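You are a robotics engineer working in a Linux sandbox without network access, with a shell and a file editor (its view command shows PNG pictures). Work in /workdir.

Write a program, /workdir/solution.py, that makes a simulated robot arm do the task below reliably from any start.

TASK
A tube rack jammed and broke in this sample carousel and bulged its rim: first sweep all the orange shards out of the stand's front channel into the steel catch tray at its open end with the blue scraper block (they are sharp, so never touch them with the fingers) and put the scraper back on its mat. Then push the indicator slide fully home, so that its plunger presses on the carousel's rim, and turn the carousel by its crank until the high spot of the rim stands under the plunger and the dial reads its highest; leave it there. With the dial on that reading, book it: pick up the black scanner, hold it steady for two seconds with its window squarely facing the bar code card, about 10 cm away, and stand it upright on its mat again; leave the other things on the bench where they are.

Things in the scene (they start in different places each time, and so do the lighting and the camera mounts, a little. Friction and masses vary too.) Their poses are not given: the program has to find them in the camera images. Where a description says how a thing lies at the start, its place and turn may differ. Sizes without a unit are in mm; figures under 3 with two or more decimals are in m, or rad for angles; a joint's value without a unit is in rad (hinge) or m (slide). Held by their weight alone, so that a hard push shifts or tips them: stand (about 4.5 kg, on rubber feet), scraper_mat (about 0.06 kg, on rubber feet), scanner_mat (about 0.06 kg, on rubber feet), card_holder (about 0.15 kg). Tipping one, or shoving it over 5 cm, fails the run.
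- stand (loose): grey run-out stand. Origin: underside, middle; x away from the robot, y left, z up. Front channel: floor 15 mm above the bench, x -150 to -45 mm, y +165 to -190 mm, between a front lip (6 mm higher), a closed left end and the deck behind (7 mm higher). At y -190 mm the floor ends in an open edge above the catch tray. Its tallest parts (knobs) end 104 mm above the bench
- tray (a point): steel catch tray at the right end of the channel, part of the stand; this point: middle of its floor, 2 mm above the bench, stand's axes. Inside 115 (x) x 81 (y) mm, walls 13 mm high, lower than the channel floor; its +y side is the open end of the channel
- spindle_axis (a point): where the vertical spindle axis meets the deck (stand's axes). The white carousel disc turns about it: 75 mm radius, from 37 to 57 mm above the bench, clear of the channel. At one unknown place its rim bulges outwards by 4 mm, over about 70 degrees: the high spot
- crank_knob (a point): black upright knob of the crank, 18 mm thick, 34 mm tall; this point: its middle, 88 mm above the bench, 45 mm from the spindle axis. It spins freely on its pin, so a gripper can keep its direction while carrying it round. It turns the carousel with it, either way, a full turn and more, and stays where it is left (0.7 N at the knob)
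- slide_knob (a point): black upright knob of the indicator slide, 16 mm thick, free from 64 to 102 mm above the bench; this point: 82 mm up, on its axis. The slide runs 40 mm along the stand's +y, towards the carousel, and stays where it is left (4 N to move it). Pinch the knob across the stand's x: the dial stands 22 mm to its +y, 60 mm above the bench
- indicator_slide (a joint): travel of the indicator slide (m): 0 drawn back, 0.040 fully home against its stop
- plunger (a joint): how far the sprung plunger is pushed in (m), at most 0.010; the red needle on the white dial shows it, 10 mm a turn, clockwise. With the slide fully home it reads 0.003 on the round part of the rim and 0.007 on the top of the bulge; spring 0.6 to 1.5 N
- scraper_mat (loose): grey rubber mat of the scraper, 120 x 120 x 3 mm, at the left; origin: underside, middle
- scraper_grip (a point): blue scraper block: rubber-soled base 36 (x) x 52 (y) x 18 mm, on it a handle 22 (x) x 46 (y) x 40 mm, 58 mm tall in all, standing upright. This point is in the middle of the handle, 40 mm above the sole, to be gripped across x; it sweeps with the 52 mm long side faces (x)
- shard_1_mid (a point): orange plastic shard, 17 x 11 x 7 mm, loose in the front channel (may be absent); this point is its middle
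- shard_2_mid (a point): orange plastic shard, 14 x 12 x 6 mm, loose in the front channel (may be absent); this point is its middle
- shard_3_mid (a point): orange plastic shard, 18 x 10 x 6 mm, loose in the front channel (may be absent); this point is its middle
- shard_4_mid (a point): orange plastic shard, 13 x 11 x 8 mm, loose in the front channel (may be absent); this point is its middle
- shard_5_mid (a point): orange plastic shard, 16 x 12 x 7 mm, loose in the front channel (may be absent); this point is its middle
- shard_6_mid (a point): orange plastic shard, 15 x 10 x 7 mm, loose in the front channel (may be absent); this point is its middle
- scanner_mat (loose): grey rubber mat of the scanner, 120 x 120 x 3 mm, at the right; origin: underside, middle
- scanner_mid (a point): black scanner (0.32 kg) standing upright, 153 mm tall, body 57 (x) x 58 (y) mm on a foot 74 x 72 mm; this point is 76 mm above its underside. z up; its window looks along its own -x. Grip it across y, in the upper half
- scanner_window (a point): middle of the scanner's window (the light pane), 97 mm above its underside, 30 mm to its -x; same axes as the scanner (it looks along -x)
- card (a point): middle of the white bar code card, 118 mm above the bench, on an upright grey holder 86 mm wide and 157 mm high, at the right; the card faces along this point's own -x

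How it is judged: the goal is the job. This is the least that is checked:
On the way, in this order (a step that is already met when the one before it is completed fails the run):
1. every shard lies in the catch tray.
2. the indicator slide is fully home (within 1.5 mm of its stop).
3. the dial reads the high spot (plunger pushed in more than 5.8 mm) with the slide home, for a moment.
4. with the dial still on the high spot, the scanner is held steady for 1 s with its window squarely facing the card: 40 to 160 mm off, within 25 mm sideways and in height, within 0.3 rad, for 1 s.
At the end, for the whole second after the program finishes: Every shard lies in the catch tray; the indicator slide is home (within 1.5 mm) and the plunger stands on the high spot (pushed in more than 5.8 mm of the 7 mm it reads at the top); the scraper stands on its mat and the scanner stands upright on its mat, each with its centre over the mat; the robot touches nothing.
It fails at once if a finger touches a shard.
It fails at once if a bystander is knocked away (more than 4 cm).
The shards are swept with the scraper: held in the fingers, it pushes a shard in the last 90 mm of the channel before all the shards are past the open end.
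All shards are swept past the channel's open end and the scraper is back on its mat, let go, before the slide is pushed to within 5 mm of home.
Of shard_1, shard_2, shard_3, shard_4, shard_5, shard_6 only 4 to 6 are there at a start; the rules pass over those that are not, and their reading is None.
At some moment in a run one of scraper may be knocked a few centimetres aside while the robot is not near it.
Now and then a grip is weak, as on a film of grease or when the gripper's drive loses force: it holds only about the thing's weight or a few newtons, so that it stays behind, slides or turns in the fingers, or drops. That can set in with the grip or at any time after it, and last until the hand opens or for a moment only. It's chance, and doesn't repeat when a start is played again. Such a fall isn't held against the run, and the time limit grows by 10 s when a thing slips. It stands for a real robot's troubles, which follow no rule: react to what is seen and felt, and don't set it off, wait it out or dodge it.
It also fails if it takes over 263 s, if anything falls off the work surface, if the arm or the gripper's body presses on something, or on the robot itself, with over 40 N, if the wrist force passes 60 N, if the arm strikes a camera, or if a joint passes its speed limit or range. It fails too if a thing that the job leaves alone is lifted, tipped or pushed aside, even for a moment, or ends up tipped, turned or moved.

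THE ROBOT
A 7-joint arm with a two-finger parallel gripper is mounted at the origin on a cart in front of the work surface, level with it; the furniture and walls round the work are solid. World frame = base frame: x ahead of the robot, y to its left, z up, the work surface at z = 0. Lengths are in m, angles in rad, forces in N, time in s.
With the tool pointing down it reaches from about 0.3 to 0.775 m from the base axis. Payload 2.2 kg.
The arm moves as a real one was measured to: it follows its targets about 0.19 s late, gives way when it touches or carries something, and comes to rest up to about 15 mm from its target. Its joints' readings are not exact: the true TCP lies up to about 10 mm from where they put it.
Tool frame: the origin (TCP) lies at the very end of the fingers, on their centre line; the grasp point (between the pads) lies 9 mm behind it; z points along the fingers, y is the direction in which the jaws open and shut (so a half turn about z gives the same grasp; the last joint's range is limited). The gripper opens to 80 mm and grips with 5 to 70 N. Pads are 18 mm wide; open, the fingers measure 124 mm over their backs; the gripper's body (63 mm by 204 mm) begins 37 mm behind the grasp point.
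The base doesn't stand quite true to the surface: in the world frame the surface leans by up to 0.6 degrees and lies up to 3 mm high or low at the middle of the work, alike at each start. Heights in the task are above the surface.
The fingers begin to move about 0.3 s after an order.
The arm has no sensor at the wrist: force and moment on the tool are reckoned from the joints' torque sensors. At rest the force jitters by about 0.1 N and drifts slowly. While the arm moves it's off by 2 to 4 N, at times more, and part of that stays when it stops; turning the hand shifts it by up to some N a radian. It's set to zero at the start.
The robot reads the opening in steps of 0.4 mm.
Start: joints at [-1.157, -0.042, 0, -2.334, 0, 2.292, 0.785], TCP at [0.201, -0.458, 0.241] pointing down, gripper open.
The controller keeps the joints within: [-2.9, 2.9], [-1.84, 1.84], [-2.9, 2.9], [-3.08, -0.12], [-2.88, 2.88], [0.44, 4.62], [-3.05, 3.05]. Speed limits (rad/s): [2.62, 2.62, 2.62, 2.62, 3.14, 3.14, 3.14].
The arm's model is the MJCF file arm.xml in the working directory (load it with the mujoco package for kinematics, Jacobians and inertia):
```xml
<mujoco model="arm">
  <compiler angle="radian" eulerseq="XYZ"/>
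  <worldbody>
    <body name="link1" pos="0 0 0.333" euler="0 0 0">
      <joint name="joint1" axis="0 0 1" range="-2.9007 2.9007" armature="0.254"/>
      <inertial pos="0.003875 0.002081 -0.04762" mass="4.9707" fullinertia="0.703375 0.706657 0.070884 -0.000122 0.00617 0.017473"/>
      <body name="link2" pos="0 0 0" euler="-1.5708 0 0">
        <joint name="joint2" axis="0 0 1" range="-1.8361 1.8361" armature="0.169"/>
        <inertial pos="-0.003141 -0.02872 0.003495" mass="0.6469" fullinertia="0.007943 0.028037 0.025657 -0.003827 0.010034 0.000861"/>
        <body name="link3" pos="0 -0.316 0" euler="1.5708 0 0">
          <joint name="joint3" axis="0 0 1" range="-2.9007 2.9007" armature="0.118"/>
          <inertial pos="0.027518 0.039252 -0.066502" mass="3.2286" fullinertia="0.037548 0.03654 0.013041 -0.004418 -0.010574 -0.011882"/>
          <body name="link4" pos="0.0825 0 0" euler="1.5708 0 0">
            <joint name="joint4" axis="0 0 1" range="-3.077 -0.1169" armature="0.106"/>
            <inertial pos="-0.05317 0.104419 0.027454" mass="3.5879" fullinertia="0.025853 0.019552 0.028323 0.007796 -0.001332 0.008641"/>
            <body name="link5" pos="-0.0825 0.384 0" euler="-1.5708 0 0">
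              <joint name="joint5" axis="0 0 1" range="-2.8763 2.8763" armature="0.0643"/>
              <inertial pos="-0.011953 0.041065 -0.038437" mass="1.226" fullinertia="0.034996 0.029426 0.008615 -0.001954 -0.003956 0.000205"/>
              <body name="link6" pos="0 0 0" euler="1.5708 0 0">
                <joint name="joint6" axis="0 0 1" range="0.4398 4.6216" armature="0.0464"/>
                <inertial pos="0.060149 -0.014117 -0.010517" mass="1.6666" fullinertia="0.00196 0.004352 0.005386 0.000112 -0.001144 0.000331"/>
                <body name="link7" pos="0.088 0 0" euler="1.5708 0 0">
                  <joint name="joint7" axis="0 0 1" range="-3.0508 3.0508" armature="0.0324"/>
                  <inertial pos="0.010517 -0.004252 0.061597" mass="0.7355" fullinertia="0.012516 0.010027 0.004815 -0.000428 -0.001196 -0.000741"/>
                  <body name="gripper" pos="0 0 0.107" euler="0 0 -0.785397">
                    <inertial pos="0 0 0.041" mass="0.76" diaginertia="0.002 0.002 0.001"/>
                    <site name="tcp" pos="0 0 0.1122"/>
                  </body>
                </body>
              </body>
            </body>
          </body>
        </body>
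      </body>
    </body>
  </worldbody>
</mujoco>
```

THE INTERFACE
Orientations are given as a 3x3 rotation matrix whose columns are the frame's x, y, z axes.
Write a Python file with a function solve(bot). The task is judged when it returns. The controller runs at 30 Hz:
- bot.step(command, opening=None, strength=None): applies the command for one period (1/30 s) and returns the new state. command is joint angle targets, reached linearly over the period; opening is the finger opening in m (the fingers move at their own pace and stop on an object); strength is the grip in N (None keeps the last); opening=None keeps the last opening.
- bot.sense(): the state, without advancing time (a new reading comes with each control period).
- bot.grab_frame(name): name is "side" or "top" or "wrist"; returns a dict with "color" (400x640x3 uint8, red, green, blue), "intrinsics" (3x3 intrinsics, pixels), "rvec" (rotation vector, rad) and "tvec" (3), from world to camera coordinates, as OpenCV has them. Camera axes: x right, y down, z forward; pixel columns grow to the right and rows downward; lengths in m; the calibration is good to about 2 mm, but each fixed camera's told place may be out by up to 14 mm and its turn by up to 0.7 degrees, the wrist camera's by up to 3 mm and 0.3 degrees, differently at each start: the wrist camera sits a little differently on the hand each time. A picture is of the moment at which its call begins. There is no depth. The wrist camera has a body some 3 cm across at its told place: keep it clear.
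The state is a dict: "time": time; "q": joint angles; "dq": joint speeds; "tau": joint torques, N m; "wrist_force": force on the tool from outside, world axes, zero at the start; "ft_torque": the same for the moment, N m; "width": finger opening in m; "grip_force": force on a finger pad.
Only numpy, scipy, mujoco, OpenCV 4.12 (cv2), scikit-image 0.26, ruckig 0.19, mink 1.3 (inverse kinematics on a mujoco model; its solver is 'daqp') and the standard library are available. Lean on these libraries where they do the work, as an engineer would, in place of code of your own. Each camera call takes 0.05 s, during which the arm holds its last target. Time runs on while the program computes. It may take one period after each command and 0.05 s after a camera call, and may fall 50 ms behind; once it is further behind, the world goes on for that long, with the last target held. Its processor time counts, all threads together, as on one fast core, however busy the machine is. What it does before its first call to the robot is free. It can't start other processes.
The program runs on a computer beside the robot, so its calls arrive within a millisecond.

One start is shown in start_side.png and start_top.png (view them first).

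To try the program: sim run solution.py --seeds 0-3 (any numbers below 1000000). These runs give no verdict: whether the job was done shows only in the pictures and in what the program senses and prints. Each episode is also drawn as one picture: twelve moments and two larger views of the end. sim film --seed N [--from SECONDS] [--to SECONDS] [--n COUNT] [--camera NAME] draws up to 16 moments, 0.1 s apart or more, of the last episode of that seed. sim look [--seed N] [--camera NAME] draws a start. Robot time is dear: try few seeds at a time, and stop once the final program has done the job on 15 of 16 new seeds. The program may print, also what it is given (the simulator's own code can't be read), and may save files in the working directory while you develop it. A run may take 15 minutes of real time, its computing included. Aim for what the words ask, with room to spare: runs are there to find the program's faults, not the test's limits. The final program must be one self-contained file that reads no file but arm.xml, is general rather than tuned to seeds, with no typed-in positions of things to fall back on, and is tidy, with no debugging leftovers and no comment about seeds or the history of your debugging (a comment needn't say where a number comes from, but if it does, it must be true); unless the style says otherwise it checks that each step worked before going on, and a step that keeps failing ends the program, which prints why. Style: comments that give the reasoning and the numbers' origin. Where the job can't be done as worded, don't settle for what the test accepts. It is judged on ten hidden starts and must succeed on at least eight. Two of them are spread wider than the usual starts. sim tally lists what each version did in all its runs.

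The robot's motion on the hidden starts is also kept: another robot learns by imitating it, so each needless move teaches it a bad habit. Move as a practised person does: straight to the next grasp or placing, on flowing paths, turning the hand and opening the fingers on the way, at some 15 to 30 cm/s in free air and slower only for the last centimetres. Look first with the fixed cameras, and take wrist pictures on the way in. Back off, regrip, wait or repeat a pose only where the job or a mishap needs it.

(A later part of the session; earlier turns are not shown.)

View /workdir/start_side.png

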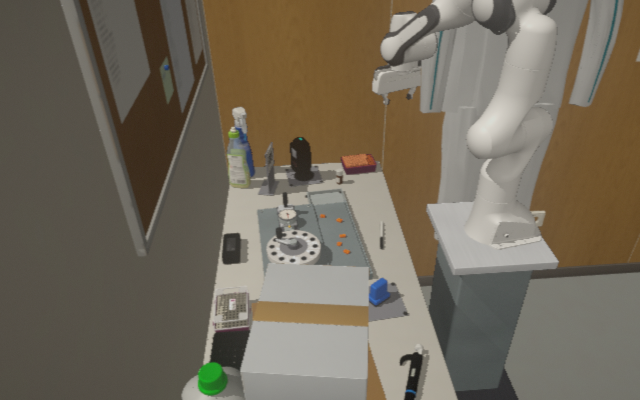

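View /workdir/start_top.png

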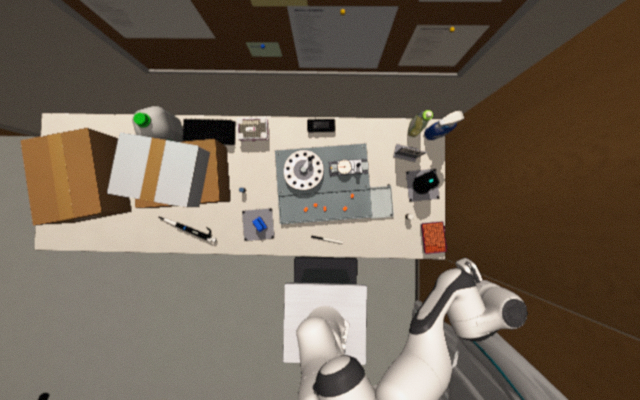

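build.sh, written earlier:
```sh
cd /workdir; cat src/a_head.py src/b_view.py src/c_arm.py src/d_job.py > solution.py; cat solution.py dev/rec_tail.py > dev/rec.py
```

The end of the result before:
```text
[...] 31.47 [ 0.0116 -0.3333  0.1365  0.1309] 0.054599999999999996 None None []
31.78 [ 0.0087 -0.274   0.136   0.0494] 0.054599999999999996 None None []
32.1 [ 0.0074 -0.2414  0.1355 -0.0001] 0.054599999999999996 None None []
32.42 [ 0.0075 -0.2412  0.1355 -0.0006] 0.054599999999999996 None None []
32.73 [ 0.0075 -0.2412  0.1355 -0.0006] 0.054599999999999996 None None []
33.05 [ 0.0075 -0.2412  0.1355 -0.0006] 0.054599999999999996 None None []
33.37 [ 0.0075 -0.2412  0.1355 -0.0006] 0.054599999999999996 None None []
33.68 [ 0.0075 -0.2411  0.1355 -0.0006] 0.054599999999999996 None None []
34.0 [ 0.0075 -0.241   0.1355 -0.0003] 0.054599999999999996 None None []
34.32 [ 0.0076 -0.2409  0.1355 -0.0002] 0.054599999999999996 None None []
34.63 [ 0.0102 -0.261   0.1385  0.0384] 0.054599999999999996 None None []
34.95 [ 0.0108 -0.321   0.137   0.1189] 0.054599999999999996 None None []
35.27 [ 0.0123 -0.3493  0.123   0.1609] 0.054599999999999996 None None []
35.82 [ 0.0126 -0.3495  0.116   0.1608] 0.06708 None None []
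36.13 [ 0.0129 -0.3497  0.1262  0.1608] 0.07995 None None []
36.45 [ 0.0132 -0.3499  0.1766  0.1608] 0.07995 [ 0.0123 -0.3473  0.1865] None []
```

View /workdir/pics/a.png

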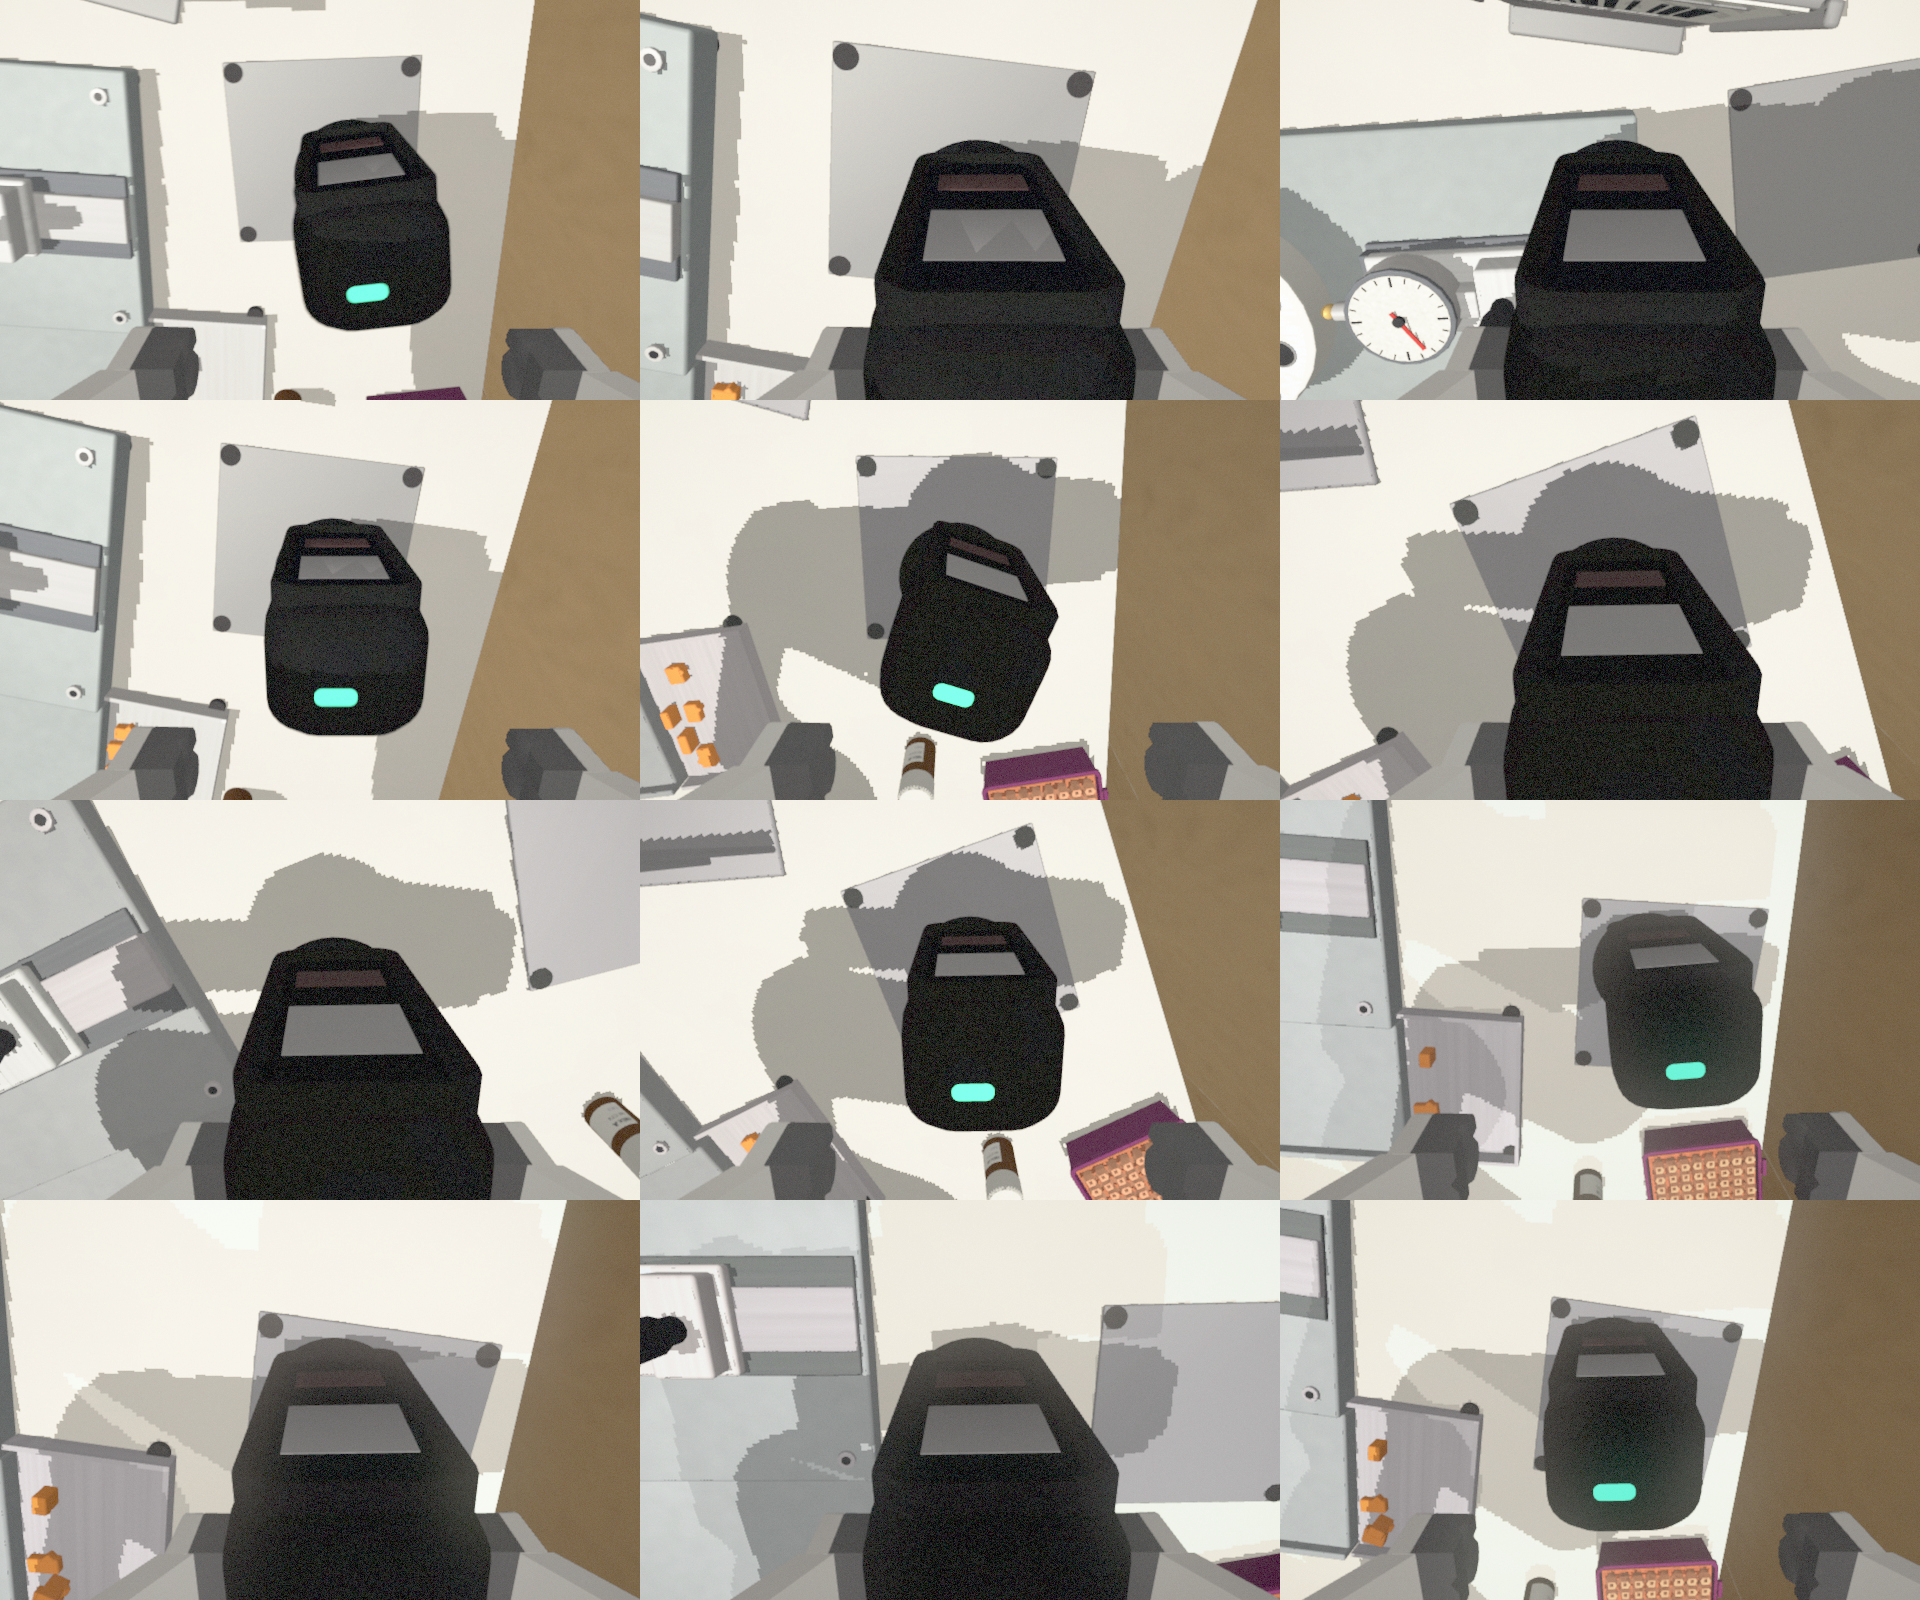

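```bash
cd /workdir; cat > dev/x.py <<'E'
from load import *
for h in sys.argv[1:]:
    R=read_run(h);st,ph=find_stand(View.as_told(R['pics'][0][2]));c=Calibration(st,ph);pu=c.pair_up;last=[None]
    def spy(v,e,s):
        a,b=pu(v,e,s);last[0]=(a,b,e);return a,b
    c.pair_up=spy;print(h)
    for n,s,f in R['pics']:
        if n!='wrist' or s['time']>24: continue
        last[0]=None;v=c.observe(f,s['q'])
        if last[0] and len(last[0][0]):
            a,b,e=last[0];post=v.project(np.vstack([holes(c.phase),SCREWS]))
            print(round(s['time'],2),c.hand(s['q']).round(2),np.linalg.norm(s['dq']).round(2),len(v.spots),b,'pre',(v.spots[a,:2]-e[b]).mean(0).round(1),'post',np.linalg.norm(v.spots[a,:2]-post[b],axis=1).round(1))
E
python dev/x.py 495bea 70e914
```

```text
495bea
1.99 [-0.04 -0.11  0.24 -0.28] 0.59 6 [ 6  5  7  8  9 10] pre [25.1 12.6] post [0.1 0.2 0.2 0.2 0.1 0.3]
2.31 [-0.03 -0.03  0.24 -0.09] 0.53 8 [6 5 7 4 8 3 9] pre [ 0.5 -1.3] post [0.3 0.1 0.  0.1 0.  0.2 0.3]
2.62 [-0.05  0.05  0.23  0.1 ] 0.71 7 [6 7 5 8 4] pre [-0.1 -0.3] post [0.  0.1 0.2 0.2 0.2]
2.94 [-0.08  0.13  0.19  0.28] 0.82 6 [7 6 5] pre [-0.  -0.4] post [0.2 0.1 0.2]
6.11 [-0.07  0.07  0.05 -0.01] 0.21 4 [13  6  7  5] pre [-2.5  3.4] post [0.1 0.1 0.3 0.1]
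6.42 [-0.07  0.06  0.05 -0.  ] 0.39 3 [6 7 5] pre [3.4 0.3] post [0.6 1.  0.8]
6.74 [-0.07  0.02  0.04 -0.  ] 0.43 2 [6 7] pre [0.5 0.6] post [0.2 0.2]
7.06 [-0.07 -0.02  0.04  0.  ] 0.41 1 [7] pre [-0.1 -0.5] post [0.2]
7.69 [-0.07 -0.11  0.05  0.  ] 0.4 1 [12] pre [-2.8  1.3] post [0.2]
8.01 [-0.07 -0.15  0.04  0.  ] 0.42 1 [12] pre [-0.6 -0.5] post [0.3]
8.34 [-0.07 -0.19  0.04  0.  ] 0.11 1 [12] pre [-1.9 -0.7] post [0.8]
8.66 [-0.07 -0.19  0.06  0.  ] 0.3 1 [12] pre [-0.8  0.1] post [0.4]
8.97 [-0.08 -0.15  0.07  0.  ] 0.76 1 [12] pre [-3.9  0.8] post [2.4]
11.61 [-0.11 -0.13  0.05 -0.  ] 0.44 1 [12] pre [2.  0.2] post [0.8]
11.93 [-0.11 -0.17  0.04 -0.  ] 0.38 1 [12] pre [1.  0.4] post [0.5]
12.26 [-0.11 -0.19  0.05 -0.  ] 0.23 1 [12] pre [-0.5 -0.3] post [0.3]
12.57 [-0.11 -0.18  0.07 -0.  ] 0.43 1 [12] pre [-2.4  0.8] post [1.5]
16.41 [-0.1   0.12  0.14  0.52] 1.74 4 [6 5] pre [ 7.2 -0.5] post [1.1 1. ]
16.73 [-0.06  0.04  0.14  0.82] 1.72 5 [8 7 9 6 5] pre [0.5 0.8] post [0.  0.1 0.2 0.2 0.3]
17.04 [-0.02 -0.04  0.14  1.12] 1.68 4 [ 8  9  7 10] pre [-0.7  0.3] post [0.1 0.2 0.3 0.3]
17.36 [ 0.02 -0.11  0.14  1.42] 1.47 3 [14 12] pre [ 0.3 -0.6] post [0.4 0.1]
20.61 [ 0.05 -0.11  0.14  1.57] 0.46 3 [14 12] pre [-1.  -1.6] post [0.8 1.5]
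20.93 [ 0.06 -0.06  0.16  1.57] 0.73 4 [ 9 10  8] pre [-0.7 -4.5] post [1.7 1.5 1.7]
21.24 [0.08 0.03 0.15 1.57] 0.7 8 [ 9 10  8  7 11  6  1  5] pre [-0.3 -1.7] post [0.5 0.3 0.4 0.6 1.3 0.5 0.2 0.4]
23.89 [0.01 0.09 0.08 1.57] 0.04 4 [13] pre [-0.7  1.8] post [1.]
70e914
2.32 [-0.05 -0.08  0.24 -0.36] 0.57 7 [ 6  5  7  8 12  9 10] pre [  8.3 -10.2] post [0.  0.1 0.5 0.1 0.2 0.5 0.2]
2.63 [-0.05  0.01  0.24 -0.21] 0.54 7 [ 5  4 12  6  7  8  3] pre [-0.9 -1.3] post [0.2 0.1 0.3 0.  0.2 0.4 0.2]
2.95 [-0.08  0.08  0.23 -0.06] 0.66 5 [13  6  7  5] pre [-0.1  0.2] post [0.4 0.1 0.3 0.1]
6.33 [-0.1   0.11  0.06  0.01] 0.34 1 [13] pre [-4.   0.5] post [0.1]
6.65 [-0.1   0.1   0.05 -0.  ] 0.04 1 [13] pre [-0.2 -0.3] post [0.1]
6.97 [-0.1   0.08  0.05  0.  ] 0.43 1 [13] pre [-0.3  0.4] post [0.2]
8.55 [-0.1  -0.13  0.05  0.  ] 0.41 1 [12] pre [-0.4 -0.2] post [0.]
8.87 [-0.1  -0.17  0.04  0.  ] 0.37 1 [12] pre [-1.3  0. ] post [0.3]
9.17 [-0.1  -0.19  0.05 -0.  ] 0.15 1 [12] pre [ 0.  -0.2] post [0.1]
9.48 [-0.1  -0.18  0.07  0.  ] 0.34 1 [12] pre [-0.7  0.2] post [0.4]
9.8 [-0.1  -0.12  0.07 -0.  ] 0.79 1 [12] pre [ 0.1 -0.1] post [0.1]
18.25 [-0.1   0.08  0.14  0.73] 1.62 2 [7 6] pre [-0.5 -1.4] post [0.4 0.4]
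18.57 [-0.06  0.01  0.14  1.  ] 1.58 5 [ 8  9  7 10  6] pre [ 1.2 -0.3] post [0.3 0.4 0.2 0.2 0.1]
18.88 [-0.01 -0.07  0.14  1.27] 1.56 2 [14] pre [0.2 0.1] post [0.1]
19.2 [ 0.03 -0.13  0.14  1.51] 0.98 3 [12 14] pre [-0.5  0.2] post [0.4 0.4]
```

```bash
cd /workdir; PYTHONPATH=dev python - <<'E'
from ed import *
sub('a_head.py',
("SCANNER_HEIGHT, SCANNER_WIDTH, SCANNER_FOOT = 0.153, 0.058, 0.037   # the foot's radius\n","SCANNER_HEIGHT, SCANNER_WEIGHT, FOOT_RADIUS = 0.153, 0.32 * 9.81, 0.037\n"),
("# Gripper, task.\nPAD_OFFSET = 0.009                      # from the TCP back to the grasp point\nBODY_HALF = np.array([0.032, 0.102])\n",
"# Scanner, measured: its width at the pads, and its lamp's place ahead of and left of its axis.\nSCANNER_WIDTH, LAMP = 0.055, np.array([0.007, 0.003, 0])\n# Gripper, task.\nBODY_OUTLINE = np.array([-0.032, 0.032, -0.102, 0.102])\nFINGER_DELAY = 0.3\n"),
("def holes(phase):",'''def gap_to_box(xy, box):
    """Distance from points to the rectangle (x0, x1, y0, y1)."""
    return np.linalg.norm(xy - np.clip(xy, box[0:4:2], box[1:4:2]), axis=-1)


def holes(phase):'''))
sub('b_view.py',
("(r > 1.9 * b + 15) & (r > 1.15 * g) & (g > 1.25 * b)","(r > 1.9 * b + 15) & (r > 1.03 * g) & (g > 1.25 * b) & (r > 45)"),
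("(r > 2.0 * g + 10) & (r > 2.0 * b + 10) & (g < 1.5 * b + 8)","(r > 1.7 * g + 10) & (r > 1.7 * b + 10) & (g < 1.5 * b + 8) & (r > 45)"),
('''    red = np.argwhere(view.tinted("red").T)
''','''    red = np.vstack(blobs(view.tinted("red"), 8) or [np.empty((0, 2))])
'''),
('''    hubs = hubs[(np.abs(hubs[:, 0] - HUB[0]) < 0.004)
                & (np.linalg.norm(hubs - np.median(needle, axis=0), axis=1) < 0.018)]
    if len(hubs) != 1:
        return None
    needle = needle[np.linalg.norm(needle - hubs[0], axis=1) < 0.026] - hubs[0]
''','''    hubs = hubs[(np.abs(hubs[:, 0] - HUB[0]) < 0.005)
                & (np.linalg.norm(hubs - np.median(needle, axis=0), axis=1) < 0.018)]
    if len(hubs) == 0:
        return None
    hub = hubs[np.argmin(np.abs(hubs[:, 0] - HUB[0]))]
    needle = needle[np.linalg.norm(needle - hub, axis=1) < 0.026] - hub
'''),("return hubs[0, 1] - HUB[1]","return hub[1] - HUB[1]"),
("def find_scraper(view, near, reach, from_wrist):","def find_scraper(view, near, reach):"),
("    if from_wrist:\n        visible","    if view.from_wrist:\n        visible"),("if not from_wrist or np.mean","if not view.from_wrist or np.mean"),("(0.0015 if from_wrist else 0.004)","(0.0018 if view.from_wrist else 0.004)"),
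("        self.grey = cv2.cvtColor(color, cv2.COLOR_RGB2GRAY)\n","        self.grey = cv2.cvtColor(color, cv2.COLOR_RGB2GRAY)\n        self.from_wrist = origin[2] < 1.0       # the top camera hangs 1.4 m up\n"),
("    lift = [0, 0, ground_height(centre)]\n","    lift = [0, 0, FLOOR_Z if in_channel(centre) else MAT_Z]\n"),
("    # The outline's own long axis is the second guess, in case the block has been turned.\n    best = fit(near[2])\n","    best = fit(near[2])\n    # The patch's own long axis is the second guess, in case the block has been turned.\n"),
)
between('b_view.py','def ground_height','def outside_of','''def in_channel(xy):
    return gap_to_box(np.asarray(xy[:2]), np.r_[CHANNEL_X, CHANNEL_Y]) == 0


''')
between('b_view.py','def find_scanner',None,'''def find_scanner(view, near, reach, ground):
    """Pose (x, y, yaw) of the scanner, from the oblong lamp across its top; None if not seen.

    The yaw is the heading of its window, taken to be the side away from the robot. The top camera
    is too coarse to give it.
    """
    for patch in blobs(view.tinted("cyan"), 60 if view.from_wrist else 2):
        points = view.on_plane(patch, ground + SCANNER_HEIGHT)
        if np.linalg.norm(points.mean(axis=0) - near[:2]) > reach:
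            continue
        if view.from_wrist and not in_clear_sight(patch).all():
            return None
        yaw = wrap(long_axis(points) + np.pi / 2, np.pi) if view.from_wrist else near[2]
        return np.r_[place(-LAMP, (*points.mean(axis=0), yaw))[:2], yaw]
    return None


def pane_row(view):
    """The row of the wrist picture in which the held scanner's pane ends; None if it isn't there.

    The pane is the last light thing above the fingers in the middle of the picture (measured).
    """
    first = 165
    level = view.log_grey(1.5)[first:FINGER_ROW - 10, 325:385].mean(axis=1)
    fall = level[:-6] - level[6:]
    return first + 3 + np.argmax(fall) if fall.max() > 0.25 else None


''')
sub('c_arm.py',
("        self.marks_used = 0\n","        self.marks_used = 0\n        self.holes_moved = False        # once the carousel is turned, only the screws count\n"),
("def observe(self, frame, q, learn=True):","def observe(self, frame, q):"),("if learn and len(view.spots):","if len(view.spots):"),
("        spots, marks = np.nonzero((size","        size[:, :12] *= not self.holes_moved\n        spots, marks = np.nonzero((size"),
("np.eye(3) * 0.0001 ** 2     # never quite closes","np.eye(3) * 0.0002 ** 2     # for the joints' play"))
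between('c_arm.py','    def steer(','    def grip(','''    def steer(self, goal, by):
        """Bend the motion under way towards a corrected goal; returns when that is nearly done.

        The correction is spread over the time up to `by`, unless it needs longer.
        """
        stroke = Stroke(goal - self.goal)
        stroke.duration = max(stroke.duration, 0.3, by - self.clock)
        size = np.linalg.norm(stroke.shift * [1, 1, 1, 0.05])   # a turn, at 5 cm from the axis
        return self.add(stroke).start + stroke.time_to(max(1 - 0.004 / max(size, 1e-6), 0))

    def brake(self, duration=0.3, only_height=False):
        """Drop the strokes, or only those straight up or down, and come smoothly to rest."""
        dropped = [s for s in self.strokes if not (only_height and s.shift[[0, 1, 3]].any())]
        here, ahead = (sum((s.at(self.clock + t) for s in dropped), np.zeros(4)) for t in (0, 0.01))
        self.rest, self.strokes = self.rest + here, [s for s in self.strokes if s not in dropped]
        self.add(Coast((ahead - here) / 0.01 * duration, duration))

''')
sub('c_arm.py',("share = min((time - self.start) / self.duration, 1)\n        return self.shift * (2 * share - 2 * share ** 3 + share ** 4)","share = min((time - self.start) / self.duration, 1)\n        return self.shift * (2 * share - 2 * share ** 3 + share ** 4)"))
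between('d_job.py','def gap_to_box','def holder_points','')
sub('d_job.py',("SCANNER_FOOT","FOOT_RADIUS"),("np.repeat(BODY_HALF, 2) * [-1, 1, -1, 1]","BODY_OUTLINE"),
("SCRAPER_OPENING, KNOB_OPENING, FULL_OPENING = 0.055, 0.042, 0.080","OPENING, FULL_OPENING = 0.052, 0.080"),
("OVER_KNOBS, OVER_SCANNER = 0.140, 0.195","OVER_KNOBS, OVER_SCANNER = 0.140, 0.200\nCLEAR_OF_KNOBS, CLEAR_OF_SCANNER = KNOB_TOP + 0.010, MAT_Z + SCANNER_HEIGHT + 0.012"))
between('d_job.py','class Job:',None,'''class Job:
    LOOK_EVERY = 0.3                    # s; each picture holds the arm's target for 0.05 s

    def __init__(self, bot):
        self.bot = bot
        told = View.as_told(bot.grab_frame("top"))
        self.stand, phase = find_stand(told)
        top = told.seen_from(self.stand)
        self.calibration = Calibration(self.stand, phase)
        self.arm = Arm(bot, self.calibration)

        # The scraper is searched for left of the stand, the scanner and the card right of it (task).
        self.scraper = find_scraper(top, np.array([-0.10, 0.35, 0]), 0.27)
        self.scanner = find_scanner(top, np.array([0, -0.40, 0]), 0.30, MAT_Z)
        self.crank = find_crank(top)
        for name in ("scraper", "scanner", "crank"):
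            if getattr(self, name) is None:
                raise Failure(f"the top camera does not show the {name}")
        self.mat, mat_score = match_outline(top, MAT_OUTLINE, (*self.scraper[:2], 0), (0.07, 0.07, np.pi / 4))
        self.card, card_score = match_outline(top, HOLDER_OUTLINE, (0.12, -0.29, 0), (0.16, 0.18, 0.8))
        if mat_score < 0.25 or card_score < 0.45:
            raise Failure("the top camera does not show both the scraper's mat and the card holder")
        self.scanner_home = self.scanner
        self.slide = 0.0                # its travel; the wrist camera tells it on the way in
        self.shards, self.swept = [], False
        self.note_shards(top)
        self.rim = [np.empty((0, 2))]   # traces of the carousel's edge
        self.last_look = 0.0
        # What the fingers hold, and how it sat in them when they closed.
        self.held_width, self.blade_offset, self.blade_picture, self.pane = None, 0.0, None, None

    # ---- moving and looking

    def top_view(self):
        """Taken relative to where this camera saw the stand, which cancels its mounting error."""
        return View.as_told(self.bot.grab_frame("top")).seen_from(self.stand)

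    def wrist_view(self):
        self.last_look = self.arm.clock
        q = self.bot.sense()["q"]
        return self.calibration.observe(self.bot.grab_frame("wrist"), q)

    def play(self, until=None, look=None):
        """Run the strokes up to a time, by default their end.

        `look` is given wrist pictures on the way. If it returns true, so does this, at once.
        """
        arm = self.arm
        while arm.clock < (arm.end if until is None else until):
            arm.tick()
            if self.held_width is not None and arm.state["width"] < self.held_width - 0.0025:
                raise Slipped
            # Being 30 mm off the plan takes about 25 N, well short of the force limits.
            if arm.held_back > 0.030:
                raise Failure("the hand has run into something")
            if look and arm.clock >= self.last_look + self.LOOK_EVERY and look(self.wrist_view()):
                return True
        return False

    def sink(self, z, enter_z, arrival, earliest=0.0):
        """Plan the way down to z, so as not to pass `enter_z` before `arrival`; returns when it does."""
        drop = self.arm.goal[2] - z
        if drop <= 0:
            return arrival
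        stroke = Stroke([0, 0, -drop, 0], 0.15)
        lead = stroke.time_to(np.clip((self.arm.goal[2] - enter_z) / drop, 0, 1))
        return self.arm.add(stroke, max(arrival - lead, earliest)).start + lead

    def hop(self, goal, travel_z, leave_z, enter_z, bow=(0, 0), speed=FREE_SPEED):
        """Plan one flowing move up, across and down; returns the time at which it is over the goal.

        The hand sets off sideways once above `leave_z`, and is over the goal before it sinks below
        `enter_z`. `bow` bends the way sideways by that much at its middle.
        """
        arm = self.arm
        start, depart, risen = arm.goal, arm.clock, arm.clock
        if travel_z > start[2]:
            rise = arm.move(z=travel_z, speed=0.2)
            depart += rise.time_to((leave_z - start[2]) / rise.shift[2]) if leave_z > start[2] else 0
            risen = rise.end - 0.2
        shift = (goal - start) * [1, 1, 0, 1]
        across = arm.add(Stroke.bowed(shift, bow, speed), depart)
        arrival = across.start + across.time_to(1 - 0.002 / max(np.linalg.norm(shift[:2]), 0.004))
        return self.sink(goal[2], enter_z, arrival, risen)

    def home_in(self, arrival, enter_z, locate):
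        """Finish a hop to a grasp, steering by what `locate` makes of the wrist pictures.

        Returns whether the thing was seen and nothing is in the way, just in time to order the
        fingers shut so that they start to move as the hand arrives.
        """
        arm, seen = self.arm, False

        def look(view):
            nonlocal arrival, seen
            grasp = locate(view)
            if grasp is None:
                return False
            seen = True
            ready = arm.steer(np.r_[grasp[:2], arm.goal[2], grasp[3]], arrival)
            if ready > arrival + 0.05 or abs(grasp[2] - arm.goal[2]) > 0.002:
                arm.brake(0.2, only_height=True)        # hold the height until the hand is lined up
                arrival = self.sink(grasp[2], enter_z, max(ready, arrival))
            return True

        while self.play(arrival, look):
            pass
        if not seen:
            arm.brake(0.2, only_height=True)
            return False
        self.play(arm.end - FINGER_DELAY - 0.1)
        return arm.held_back < 0.006

    def close(self, strength, width):
        """Close the fingers; true if they come to rest on something of about this width."""
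        arm = self.arm
        arm.grip(0.0, strength)
        start, widths, give_up = arm.state["width"], deque(maxlen=4), arm.clock + 2.0
        while arm.clock < give_up:
            arm.tick()
            widths.append(arm.state["width"])
            at_rest = widths[-1] < start - 0.002 and np.ptp(widths) < 0.0005
            gripping = arm.state["grip_force"] > 0.8 * strength and abs(widths[-1] - width) < 0.002
            if at_rest or gripping:
                break
        if abs(widths[-1] - width) > 0.006:
            return False
        self.held_width = widths[-1]
        return True

    def let_go(self, opening):
        """Finish the motion and open the fingers; returns as soon as they are clear of the thing."""
        arm = self.arm
        self.held_width = None
        self.play(arm.end - FINGER_DELAY + 0.08)
        clear, give_up = min(arm.state["width"] + 0.008, opening - 0.002), arm.clock + 1.5
        arm.grip(opening)
        arm.push = np.zeros(3)
        while arm.state["width"] < clear and arm.clock < give_up:
            arm.tick()
        arm.yielding = np.zeros(3)

    def rise_to(self, z):
        self.arm.move(z=max(self.arm.goal[2], z), speed=0.2)
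        self.play()

    # ---- the shards

    def note_shards(self, view, last_y=CHANNEL_Y[0]):
        """Add what this picture shows to the list of shards; a whole wrist sighting is the best."""
        if self.swept:
            return
        # The top camera is too coarse to tell the floor's last 12 mm from the tray.
        for patch, points in find_shards(view, last_y + (0 if view.from_wrist else 0.012)):
            others = [s for s in self.shards if np.linalg.norm(s.mean(axis=0) - points.mean(axis=0)) > 0.011]
            if len(others) == len(self.shards) or view.from_wrist and in_clear_sight(patch).all():
                self.shards = others + [points]

    def off_mat_middle(self, xy):
        """How far a place is from the middle of the scraper's mat, along the mat's nearer axis."""
        return np.abs((xy[:2] - self.mat[:2]) @ rot_z(self.mat[2])[:2, :2]).max()

    def scraper_ground(self, xy):
        return FLOOR_Z if in_channel(xy) else MAT_Z if self.off_mat_middle(xy) < 0.075 else 0.0

    def pick_scraper(self, travel_z):
        arm = self.arm

        def grasp():
            x, y, yaw = self.scraper
            return np.array([x, y, self.scraper_ground(self.scraper) + SCRAPER_GRIP_Z, yaw])

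        def locate(view):
            if not self.calibration.marks_used:
                return None
            self.note_shards(view)
            self.rim.append(trace_rim(view))
            found = find_scraper(view, self.scraper, 0.12)
            if found is None:
                return None
            self.scraper = found
            return grasp()

        for _ in range(TRIES):
            arm.grip(OPENING)
            bow = np.zeros(2)
            if not self.calibration.marks_used:
                # Swing round the base, over the channel, where the wrist camera sees the stand's marks.
                bow[0] = CHANNEL_X[1] - (arm.goal[0] + self.scraper[0]) / 2
            enter_z = self.scraper_ground(self.scraper) + SCRAPER_HANDLE[2] + 0.015
            arrival = self.hop(grasp(), travel_z, CLEAR_OF_KNOBS, enter_z, bow)
            if self.home_in(arrival, enter_z, locate) and self.close(40, SCRAPER_HANDLE[0]):
                # The pads centre the block between them, but leave it where it is along its length.
                pose = arm.pose
                self.blade_offset = (self.scraper[:2] - pose[:2]) @ heading(pose[3])
                self.blade_picture = self.wrist_view().tinted("blue")
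                return
            self.look_for_scraper()
        raise Failure("could not pick up the scraper")

    def look_for_scraper(self):
        """Let go, rise straight up and find the scraper anew."""
        self.let_go(OPENING)
        self.rise_to(OVER_KNOBS)
        if not self.calibration.marks_used:
            self.survey_carousel()
        near = self.arm.pose[[0, 1, 3]]
        found = find_scraper(self.wrist_view(), near, 0.2)
        if found is None:
            found = find_scraper(self.top_view(), near, 0.45)
        if found is None:               # hidden by the arm, perhaps: go on to where it was last
            found = self.scraper
        self.scraper = found

    def check_scraper(self, view):
        """Held firmly, the block keeps its outline in the wrist picture, to within half a pixel."""
        outline = cv2.morphologyEx(self.blade_picture, cv2.MORPH_GRADIENT, np.ones((2, 2), np.uint8)).sum()
        if np.sum(view.tinted("blue") != self.blade_picture) > 3.5 * outline:
            raise Slipped

    def scraper_pose(self, x, y):
        """The hand's pose that stands the scraper here, square to the channel."""
        return np.array([x - self.blade_offset, y, self.scraper_ground((x, y)) + SCRAPER_GRIP_Z - 0.0005, 0])

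    def carry_scraper(self):
        """Take the scraper behind the shards that are left, or to its mat if there are none.

        The pictures on the way may show more shards, so the goal can still change. Returns the
        lane, or None at the mat.
        """
        arm = self.arm

        def plan():
            if not self.shards:
                return None, self.scraper_pose(*self.mat[:2])
            x, y = plan_lane(self.shards)
            return x, self.scraper_pose(np.clip(x, *lane_limits(0.005)), y)     # land clear of the walls

        def look(view):
            self.check_scraper(view)
            self.note_shards(view)
            return np.linalg.norm(plan()[1] - arm.goal) > 0.004

        arm.yielding, arm.push = np.zeros(3), np.zeros(3)
        lane, goal = plan()
        carry_z = SCRAPER_CARRY_Z
        if self.swept:                  # only back onto the mat: no walls to cross
            carry_z = goal[2] + 0.015
        clear_z = carry_z - 0.008
        arrival = self.hop(goal, carry_z, min(arm.goal[2] + 0.008, clear_z), clear_z, speed=0.24)
        while self.play(arrival, look):
            lane, goal = plan()
            if np.linalg.norm(goal - arm.goal) < 0.008 + 0.04 * (arrival - arm.clock):
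                arm.steer(goal, arrival)
            else:
                arm.brake()
                arrival = self.hop(goal, carry_z, clear_z, clear_z, speed=0.24)
        return lane

    def sweep_lane(self, x):
        """From the landing, push along the lane until the blade is 14 mm past the open edge."""
        arm = self.arm
        self.play(arm.end - 0.15)
        # Let the floor set the height, under a light 2 N, so that no shard gets under the sole.
        arm.yielding, arm.push = np.array([0, 0, 1]), np.array([0, 0, -2.0])
        arm.move(x=x - self.blade_offset)
        arm.move(y=CHANNEL_Y[0] + HALF_THICK - 0.014, speed=0.13)
        self.shards = [s for s in self.shards if np.abs(s[:, 0] - x).min() > HALF_BLADE + 0.008]

        def look(view):
            self.check_scraper(view)
            self.note_shards(view, arm.pose[1] + HALF_THICK)    # those that it has left behind

        self.play(arm.end - 0.15, look)
        self.note_shards(self.top_view())

    def recover_scraper(self):
        """After a slip: stand the block on the nearest level ground, if it is still held, and regrip."""
        arm = self.arm
        still_held, self.held_width = arm.state["width"] > SCRAPER_HANDLE[0] - 0.004, None
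        arm.brake()
        arm.yielding, arm.push = np.zeros(3), np.zeros(3)
        x, y, height, yaw = arm.goal
        if still_held and gap_to_box(np.array([x, y]), STAND_PARTS[0]) < HALF_BLADE + 0.008:
            x, yaw = np.clip(x, *lane_limits(0.005)), 0.0
            y = np.clip(y, CHANNEL_Y[0] + HALF_THICK + 0.005, CHANNEL_Y[1] - HALF_THICK - 0.005)
        if still_held:
            self.hop(np.r_[self.scraper_pose(x, y)[:3], yaw], height, height, height)
        self.scraper = np.array([x, y, yaw])
        self.look_for_scraper()
        self.pick_scraper(OVER_KNOBS)
        self.note_shards(self.top_view())

    def use_scraper(self, travel_z):
        """Fetch the scraper, sweep until no shard is left in the channel, and stand it on its mat."""
        self.pick_scraper(travel_z)
        for _ in range(12):             # two lanes as a rule; the rest is for strays and slips
            try:
                lane = self.carry_scraper()
                if lane is not None:
                    self.sweep_lane(lane)
                    continue
                # From here the arm no longer hides the channel from the top camera.
                self.note_shards(self.top_view())
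                if not self.shards:
                    self.let_go(OPENING)
                    self.swept = True
                    return
            except Slipped:
                print("the scraper slipped")
                self.recover_scraper()
        raise Failure("the sweeping does not come to an end: shards stay behind or the scraper slips")

    def scraper_is_on_mat(self):
        """It may be knocked aside at any time. The mat's edge is 60 mm from its middle."""
        found = find_scraper(self.top_view(), self.mat, 0.2)
        self.scraper = np.r_[self.mat[:2], 0] if found is None else found
        if found is not None and self.off_mat_middle(found) < 0.050:
            return True
        print("the scraper is off its mat")
        return False

    # ---- the slide and the crank

    def note_carousel(self, view):
        """Trace the rim, and refine the crank's angle if its knob is in the picture."""
        self.rim.append(trace_rim(view))
        around = at_height(SPINDLE + CRANK_RADIUS * heading(self.crank + np.array([[-0.4], [0.4]])), 0.0)
        if not in_clear_sight(view.project(around + [[0, 0, 0.075], [0, 0, KNOB_TOP]]), 10).all():
            return False
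        found = find_crank(view)
        if found is None or abs(wrap(found - self.crank)) > 0.3:
            return False
        self.crank = found
        return True

    def push_slide(self):
        arm = self.arm
        yaw = slide_grip_yaw(SLIDE_KNOB, self.card)

        def grasp():
            return np.r_[SLIDE_KNOB + [0, self.slide], SLIDE_GRIP_Z, yaw]

        def locate(view):
            self.note_carousel(view)
            dial = read_dial(view)
            if dial is None:
                return None
            self.slide = dial[0]
            return grasp()

        for _ in range(TRIES):
            on_mat = self.off_mat_middle(arm.goal) < 0.060
            leave_z = MAT_Z + SCRAPER_HANDLE[2] + 0.010 if on_mat else CLEAR_OF_KNOBS
            arrival = self.hop(grasp(), OVER_KNOBS, leave_z, CLEAR_OF_KNOBS)
            reached = self.home_in(arrival, CLEAR_OF_KNOBS, locate)
            if not self.scraper_is_on_mat():            # it must be, before the slide is pushed
                arm.brake()
                self.use_scraper(OVER_KNOBS)
                continue
            home = reached and self.close(40, 0.016) and self.shove_slide()
            self.let_go(OPENING)
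            if home:
                return
        raise Failure("could not push the slide home")

    def shove_slide(self):
        """With its knob in the fingers, push the slide to its stop; true if the dial confirms it."""
        arm = self.arm
        # The slide takes 4 N (task); aiming 7 mm past the stop leans on it with as much again.
        arm.yielding, arm.push = np.array([1, 1, 0]), np.array([0, 4.5, 0])
        arm.move(y=SLIDE_KNOB[1] + SLIDE_TRAVEL + 0.007, speed=0.07)
        try:
            self.play()
        except Slipped:
            print("the slide's knob slipped")
            self.held_width = None
            arm.brake(0.1)
        dial = read_dial(self.wrist_view())
        # Take the load off, or the hand would spring on as the fingers open.
        arm.push = np.zeros(3)
        arm.move(*arm.pose[:2])
        # The needle magnifies the slide's last 3 mm. At the stop it shows 0.25 mm less than the
        # task's figure (measured), so this is within half a millimetre of home.
        if dial is None or dial[0] < SLIDE_TRAVEL - 0.004 or dial[1] < DIAL_ROUND - 0.0007:
            return False
        print(f"slide home: the dial reads {dial[1] * 1000:.2f} mm")
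        return True

    def look_down_on(self, xy, z):
        """A wrist picture from straight above; only for when those taken in passing fall short."""
        self.arm.brake()
        self.hop(np.r_[xy, z, np.pi / 2], z, CLEAR_OF_KNOBS, z)
        self.play()
        return self.wrist_view()

    def survey_carousel(self):
        view = self.look_down_on(SPINDLE, 0.220)
        self.rim, self.crank = [trace_rim(view)], find_crank(view)
        if not self.calibration.marks_used or self.crank is None or find_bulge(self.rim) is None:
            raise Failure("the wrist camera does not show the carousel's holes, crank and high spot")

    def turn_crank(self):
        """Turn the high spot, found on the rim's outline, the short way to the plunger."""
        arm, yaw = self.arm, self.arm.goal[3]

        def grasp():
            return np.r_[SPINDLE + CRANK_RADIUS * heading(self.crank), CRANK_GRIP_Z, yaw]

        def locate(view):
            return grasp() if self.note_carousel(view) else None

        # A higher arc than the knobs need, as it lets the wrist camera see more of the rim.
        arrival = self.hop(grasp(), OVER_KNOBS + 0.02, CLEAR_OF_KNOBS, CLEAR_OF_KNOBS)
        reached = self.home_in(arrival, CLEAR_OF_KNOBS, locate)
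        bulge = find_bulge(self.rim)
        turned = reached and bulge is not None and self.close(30, 0.018)
        if turned:
            self.calibration.holes_moved = True
            start, turn = self.crank, wrap(-np.pi / 2 - bulge)      # the plunger is on the -y side
            turn += np.radians(2.5) * np.tanh(turn / 0.1)           # the disc trails the hand (measured)

            def arc(share):
                return np.r_[CRANK_RADIUS * (heading(start + share * turn) - heading(start)), 0, 0]

            arm.add(Stroke(arc(1), 0.09, arc, CRANK_RADIUS * abs(turn)))
            try:
                self.play(arm.end - 0.2)
            except Slipped:
                print("the crank's knob slipped")
                arm.brake()
                turned = False
        self.let_go(OPENING)
        return turned

    def set_high_spot(self):
        """Turn the crank, then read the dial in passing. Returns the hop to the scanner, under way."""
        dial = None

        def look(view):
            nonlocal dial
            dial = read_dial(view)
            return dial is not None

        for _ in range(TRIES):
            if self.turn_crank():
                arrival = self.hop_to_scanner(CLEAR_OF_KNOBS)
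                if not self.play(arrival - 0.6, look):
                    arrival = None
                    look(self.look_down_on(HUB[:2] + [0, 0.020], OVER_SCANNER))
                # With the needle's 0.25 mm shortfall, this is within 0.25 mm of the very top.
                if dial is not None and dial[1] > DIAL_HIGH - 0.0005:
                    print(f"high spot: the dial reads {dial[1] * 1000:.2f} mm")
                    return arrival
            print("not yet on the high spot")
            self.survey_carousel()
        raise Failure("could not bring the dial to its highest reading")

    # ---- the scanner

    def scanner_ground(self, xy):
        """The highest thing under the scanner's foot; its mat, when it is near its first place."""
        under = [part[4] for part in STAND_PARTS[:-1] if gap_to_box(xy[:2], part) < FOOT_RADIUS - 0.005]
        return max(under + [MAT_Z if np.linalg.norm(xy[:2] - self.scanner_home[:2]) < 0.07 else 0.0])

    def scanner_grasp(self, pose):
        return np.r_[pose[:2], self.scanner_ground(pose) + SCANNER_GRIP_Z, pose[2]]

    def over_scanner(self, z):
        """A height given for the scanner on its mat, for the scanner where it stands now."""
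        return z + self.scanner_ground(self.scanner) - MAT_Z

    def hop_to_scanner(self, leave_z):
        return self.hop(self.scanner_grasp(self.scanner), self.over_scanner(OVER_SCANNER), leave_z,
                        self.over_scanner(CLEAR_OF_SCANNER))

    def spot_scanner(self, view):
        """Update the scanner's pose; returns the grasp for it, or None if its lamp is not seen."""
        found = find_scanner(view, self.scanner, 0.08, self.scanner_ground(self.scanner))
        if found is None:
            return None
        self.scanner = found
        return self.scanner_grasp(found)

    def pick_scanner(self, arrival):
        self.arm.grip(FULL_OPENING)
        for _ in range(TRIES):
            arrival = arrival or self.hop_to_scanner(self.over_scanner(CLEAR_OF_SCANNER))
            if (self.home_in(arrival, self.over_scanner(CLEAR_OF_SCANNER), self.spot_scanner)
                    and self.close(60, SCANNER_WIDTH)):
                self.pane = pane_row(self.wrist_view())
                if self.pane is not None:
                    return
            self.release_scanner()
            arrival = None
        raise Failure("could not pick up the scanner with its window to the front")

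    def check_scanner(self, view):
        """The pane moves 1.4 rows for each millimetre that the scanner sinks in the fingers."""
        row = pane_row(view)
        if row is None or abs(row - self.pane) > 6:
            raise Slipped

    def carry_scanner(self, goal, set_down):
        """Plan a low way, on which a dropped scanner would not fall far, to a pose (x, y, yaw)."""
        arm = self.arm
        bow, underside = plan_scanner_way(arm.goal, goal, self.card)
        carry_z = underside + SCANNER_GRIP_Z
        end = self.scanner_grasp(goal) - [0, 0, 0.001, 0] if set_down else np.r_[goal[:2], carry_z, goal[2]]
        arm.push = np.array([0, 0, SCANNER_WEIGHT])
        self.hop(end, carry_z, carry_z - 0.008, carry_z - 0.006 * set_down, bow, speed=0.18)

    def release_scanner(self):
        """Let go, rise clear of the scanner and see where it stands."""
        self.let_go(FULL_OPENING)
        self.rise_to(self.over_scanner(OVER_SCANNER - 0.015))
        if self.spot_scanner(self.wrist_view()) is not None:
            return
        self.rise_to(OVER_SCANNER + 0.08)
        if self.spot_scanner(self.wrist_view()) is None:
            raise Failure("the scanner is not seen standing upright")

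    def save_scanner(self):
        """After a slip: stand it down, right there if the ground is level, or else on its mat."""
        arm = self.arm
        self.held_width = None
        arm.brake(0.2)
        self.scanner = arm.goal[[0, 1, 3]]
        if arm.state["width"] < SCANNER_WIDTH / 2:      # it has dropped out already
            return
        if self.scanner_ground(self.scanner) > MAT_Z:
            arm.move(z=arm.goal[2] + 0.010)             # it hangs lower now
            self.scanner = self.scanner_home
            self.carry_scanner(self.scanner, True)
        else:
            arm.move(z=self.scanner_grasp(self.scanner)[2], speed=0.15)

    def book_reading(self, arrival):
        arm, booked = self.arm, False
        for attempt in range(TRIES + 1):
            self.pick_scanner(None if attempt else arrival)
            if attempt == 0:
                self.scanner_home = self.scanner
            try:
                # Picked off the stand's edge it may sit askew: then it goes by way of its mat.
                if not booked and self.scanner_ground(self.scanner) <= MAT_Z:
                    self.carry_scanner(plan_reading(self.card), False)
                    self.play(arm.end + 2.1, self.check_scanner)    # 2 s, and the arm's lag
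                    booked = True
                    print("reading booked")
                self.carry_scanner(self.scanner_home, True)
                self.play(arm.end - 0.4, self.check_scanner)
                self.scanner = self.scanner_home
            except Slipped:
                print("the scanner slipped")
                self.save_scanner()
            self.release_scanner()
            if booked and np.linalg.norm(self.scanner[:2] - self.scanner_home[:2]) < 0.015:
                return
        raise Failure("the scanner keeps slipping")

    def run(self):
        self.use_scraper(self.arm.goal[2])
        print("channel swept")
        self.push_slide()
        self.book_reading(self.set_high_spot())
        if not self.scraper_is_on_mat():
            self.use_scraper(OVER_SCANNER)
            self.rise_to(OVER_KNOBS)
            if find_scraper(self.wrist_view(), self.mat, 0.045) is None:
                raise Failure("the scraper does not stand on its mat")


def solve(bot):
    try:
        Job(bot).run()
        print("job done")
    except Failure as failure:
        print(f"stopped: {failure}")
''')
E
sed -i "s/c.observe(f,s\['q'\],False)/View.as_told(f);v.axes,v.origin=c.camera(View.as_told(f),s['q'],c.state)/" dev/load.py; sed -i 's/np.r_\[self.mat\[:2\], 0\] if/np.r_[self.mat[:2], 0] if/' src/d_job.py
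sed -i 's/return np.abs((xy\[:2\] - self.mat/return np.abs((np.asarray(xy[:2]) - self.mat/' src/d_job.py
sh dev/build.sh; cat > dev/x.py <<'E'
from load import *
rng=np.random.default_rng(0)
for h in ('495bea','78e5c3','a33b1f','70e914'):
    R,V=load(h);ref=None;S=[];P=[];D=[];F=[]
    for v in V:
        if abs(v.width-.022)<.002 and v.t<17:
            b=v.tinted('blue');ref=b if ref is None else ref
            S.append(np.sum(b!=ref)/cv2.morphologyEx(ref, cv2.MORPH_GRADIENT, np.ones((2, 2), np.uint8)).sum())
        if abs(v.width-.055)<.001 and v.t>25 and v.hand[1]<-.15: P.append(int(pane_row(v) or 0))
        d=read_dial(v)
        if d: D.append(np.round(np.array(d)*1000,1))
        if 2.5<v.t<4.3: F.append(find_scraper(v,R['job']['mat'],.12))
    print(h,max(S),P,*D,*F)
E
python dev/x.py
```

```text
495bea 0.2663230240549828 [261, 262, 261, 262, 262, 262, 262, 262, 262, 262, 262, 262, 262, 262, 262, 262, 261] [ 2.2 -0. ] [ 2.4 -0. ] [ 2.8 -0. ] [41.4  2.8] [41.1  2.8] [40.9  2.8] [40.7  2.8] [40.9  2.8] [37.8  6.7] [37.   6.7] None [-0.1719  0.2717  0.682 ] [-0.1719  0.2709  0.5301] [-0.1727  0.27    0.5946]
78e5c3 0.9473684210526315 [255, 255, 255, 255, 255, 255, 255, 255, 255, 255, 255, 255, 255, 255, 255, 255, 255] [ 6.9 -0. ] [ 1.2 -0. ] [ 1.8 -0. ] [ 1.7 -0. ] [40.8  2.8] [40.5  2.8] [40.4  2.8] [40.3  2.8] [40.1  2.8] [40.   6.7] None None None [-0.1911  0.268  -0.07  ]
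a33b1f 0.9921135646687698 [254, 254, 254, 254, 254, 254, 254, 254, 254, 254, 254, 254, 254, 254, 254] [10.5 -0. ] [11.1 -0. ] [11.2 -0. ] [40.5  2.8] [40.2  2.8] [40.2  2.8] [40.2  2.8] [40.2  2.8] [40.3  6.7] [39.9  6.7] None None None None
70e914 0.4966532797858099 [] [-3. -0.] [ 6. -0.] [ 5.7 -0. ] [40.6  2.8] [40.3  2.8] [40.3  2.8] [40.   2.8] [40.2  2.8] None None None None [-0.2473  0.294   0.3   ]
```

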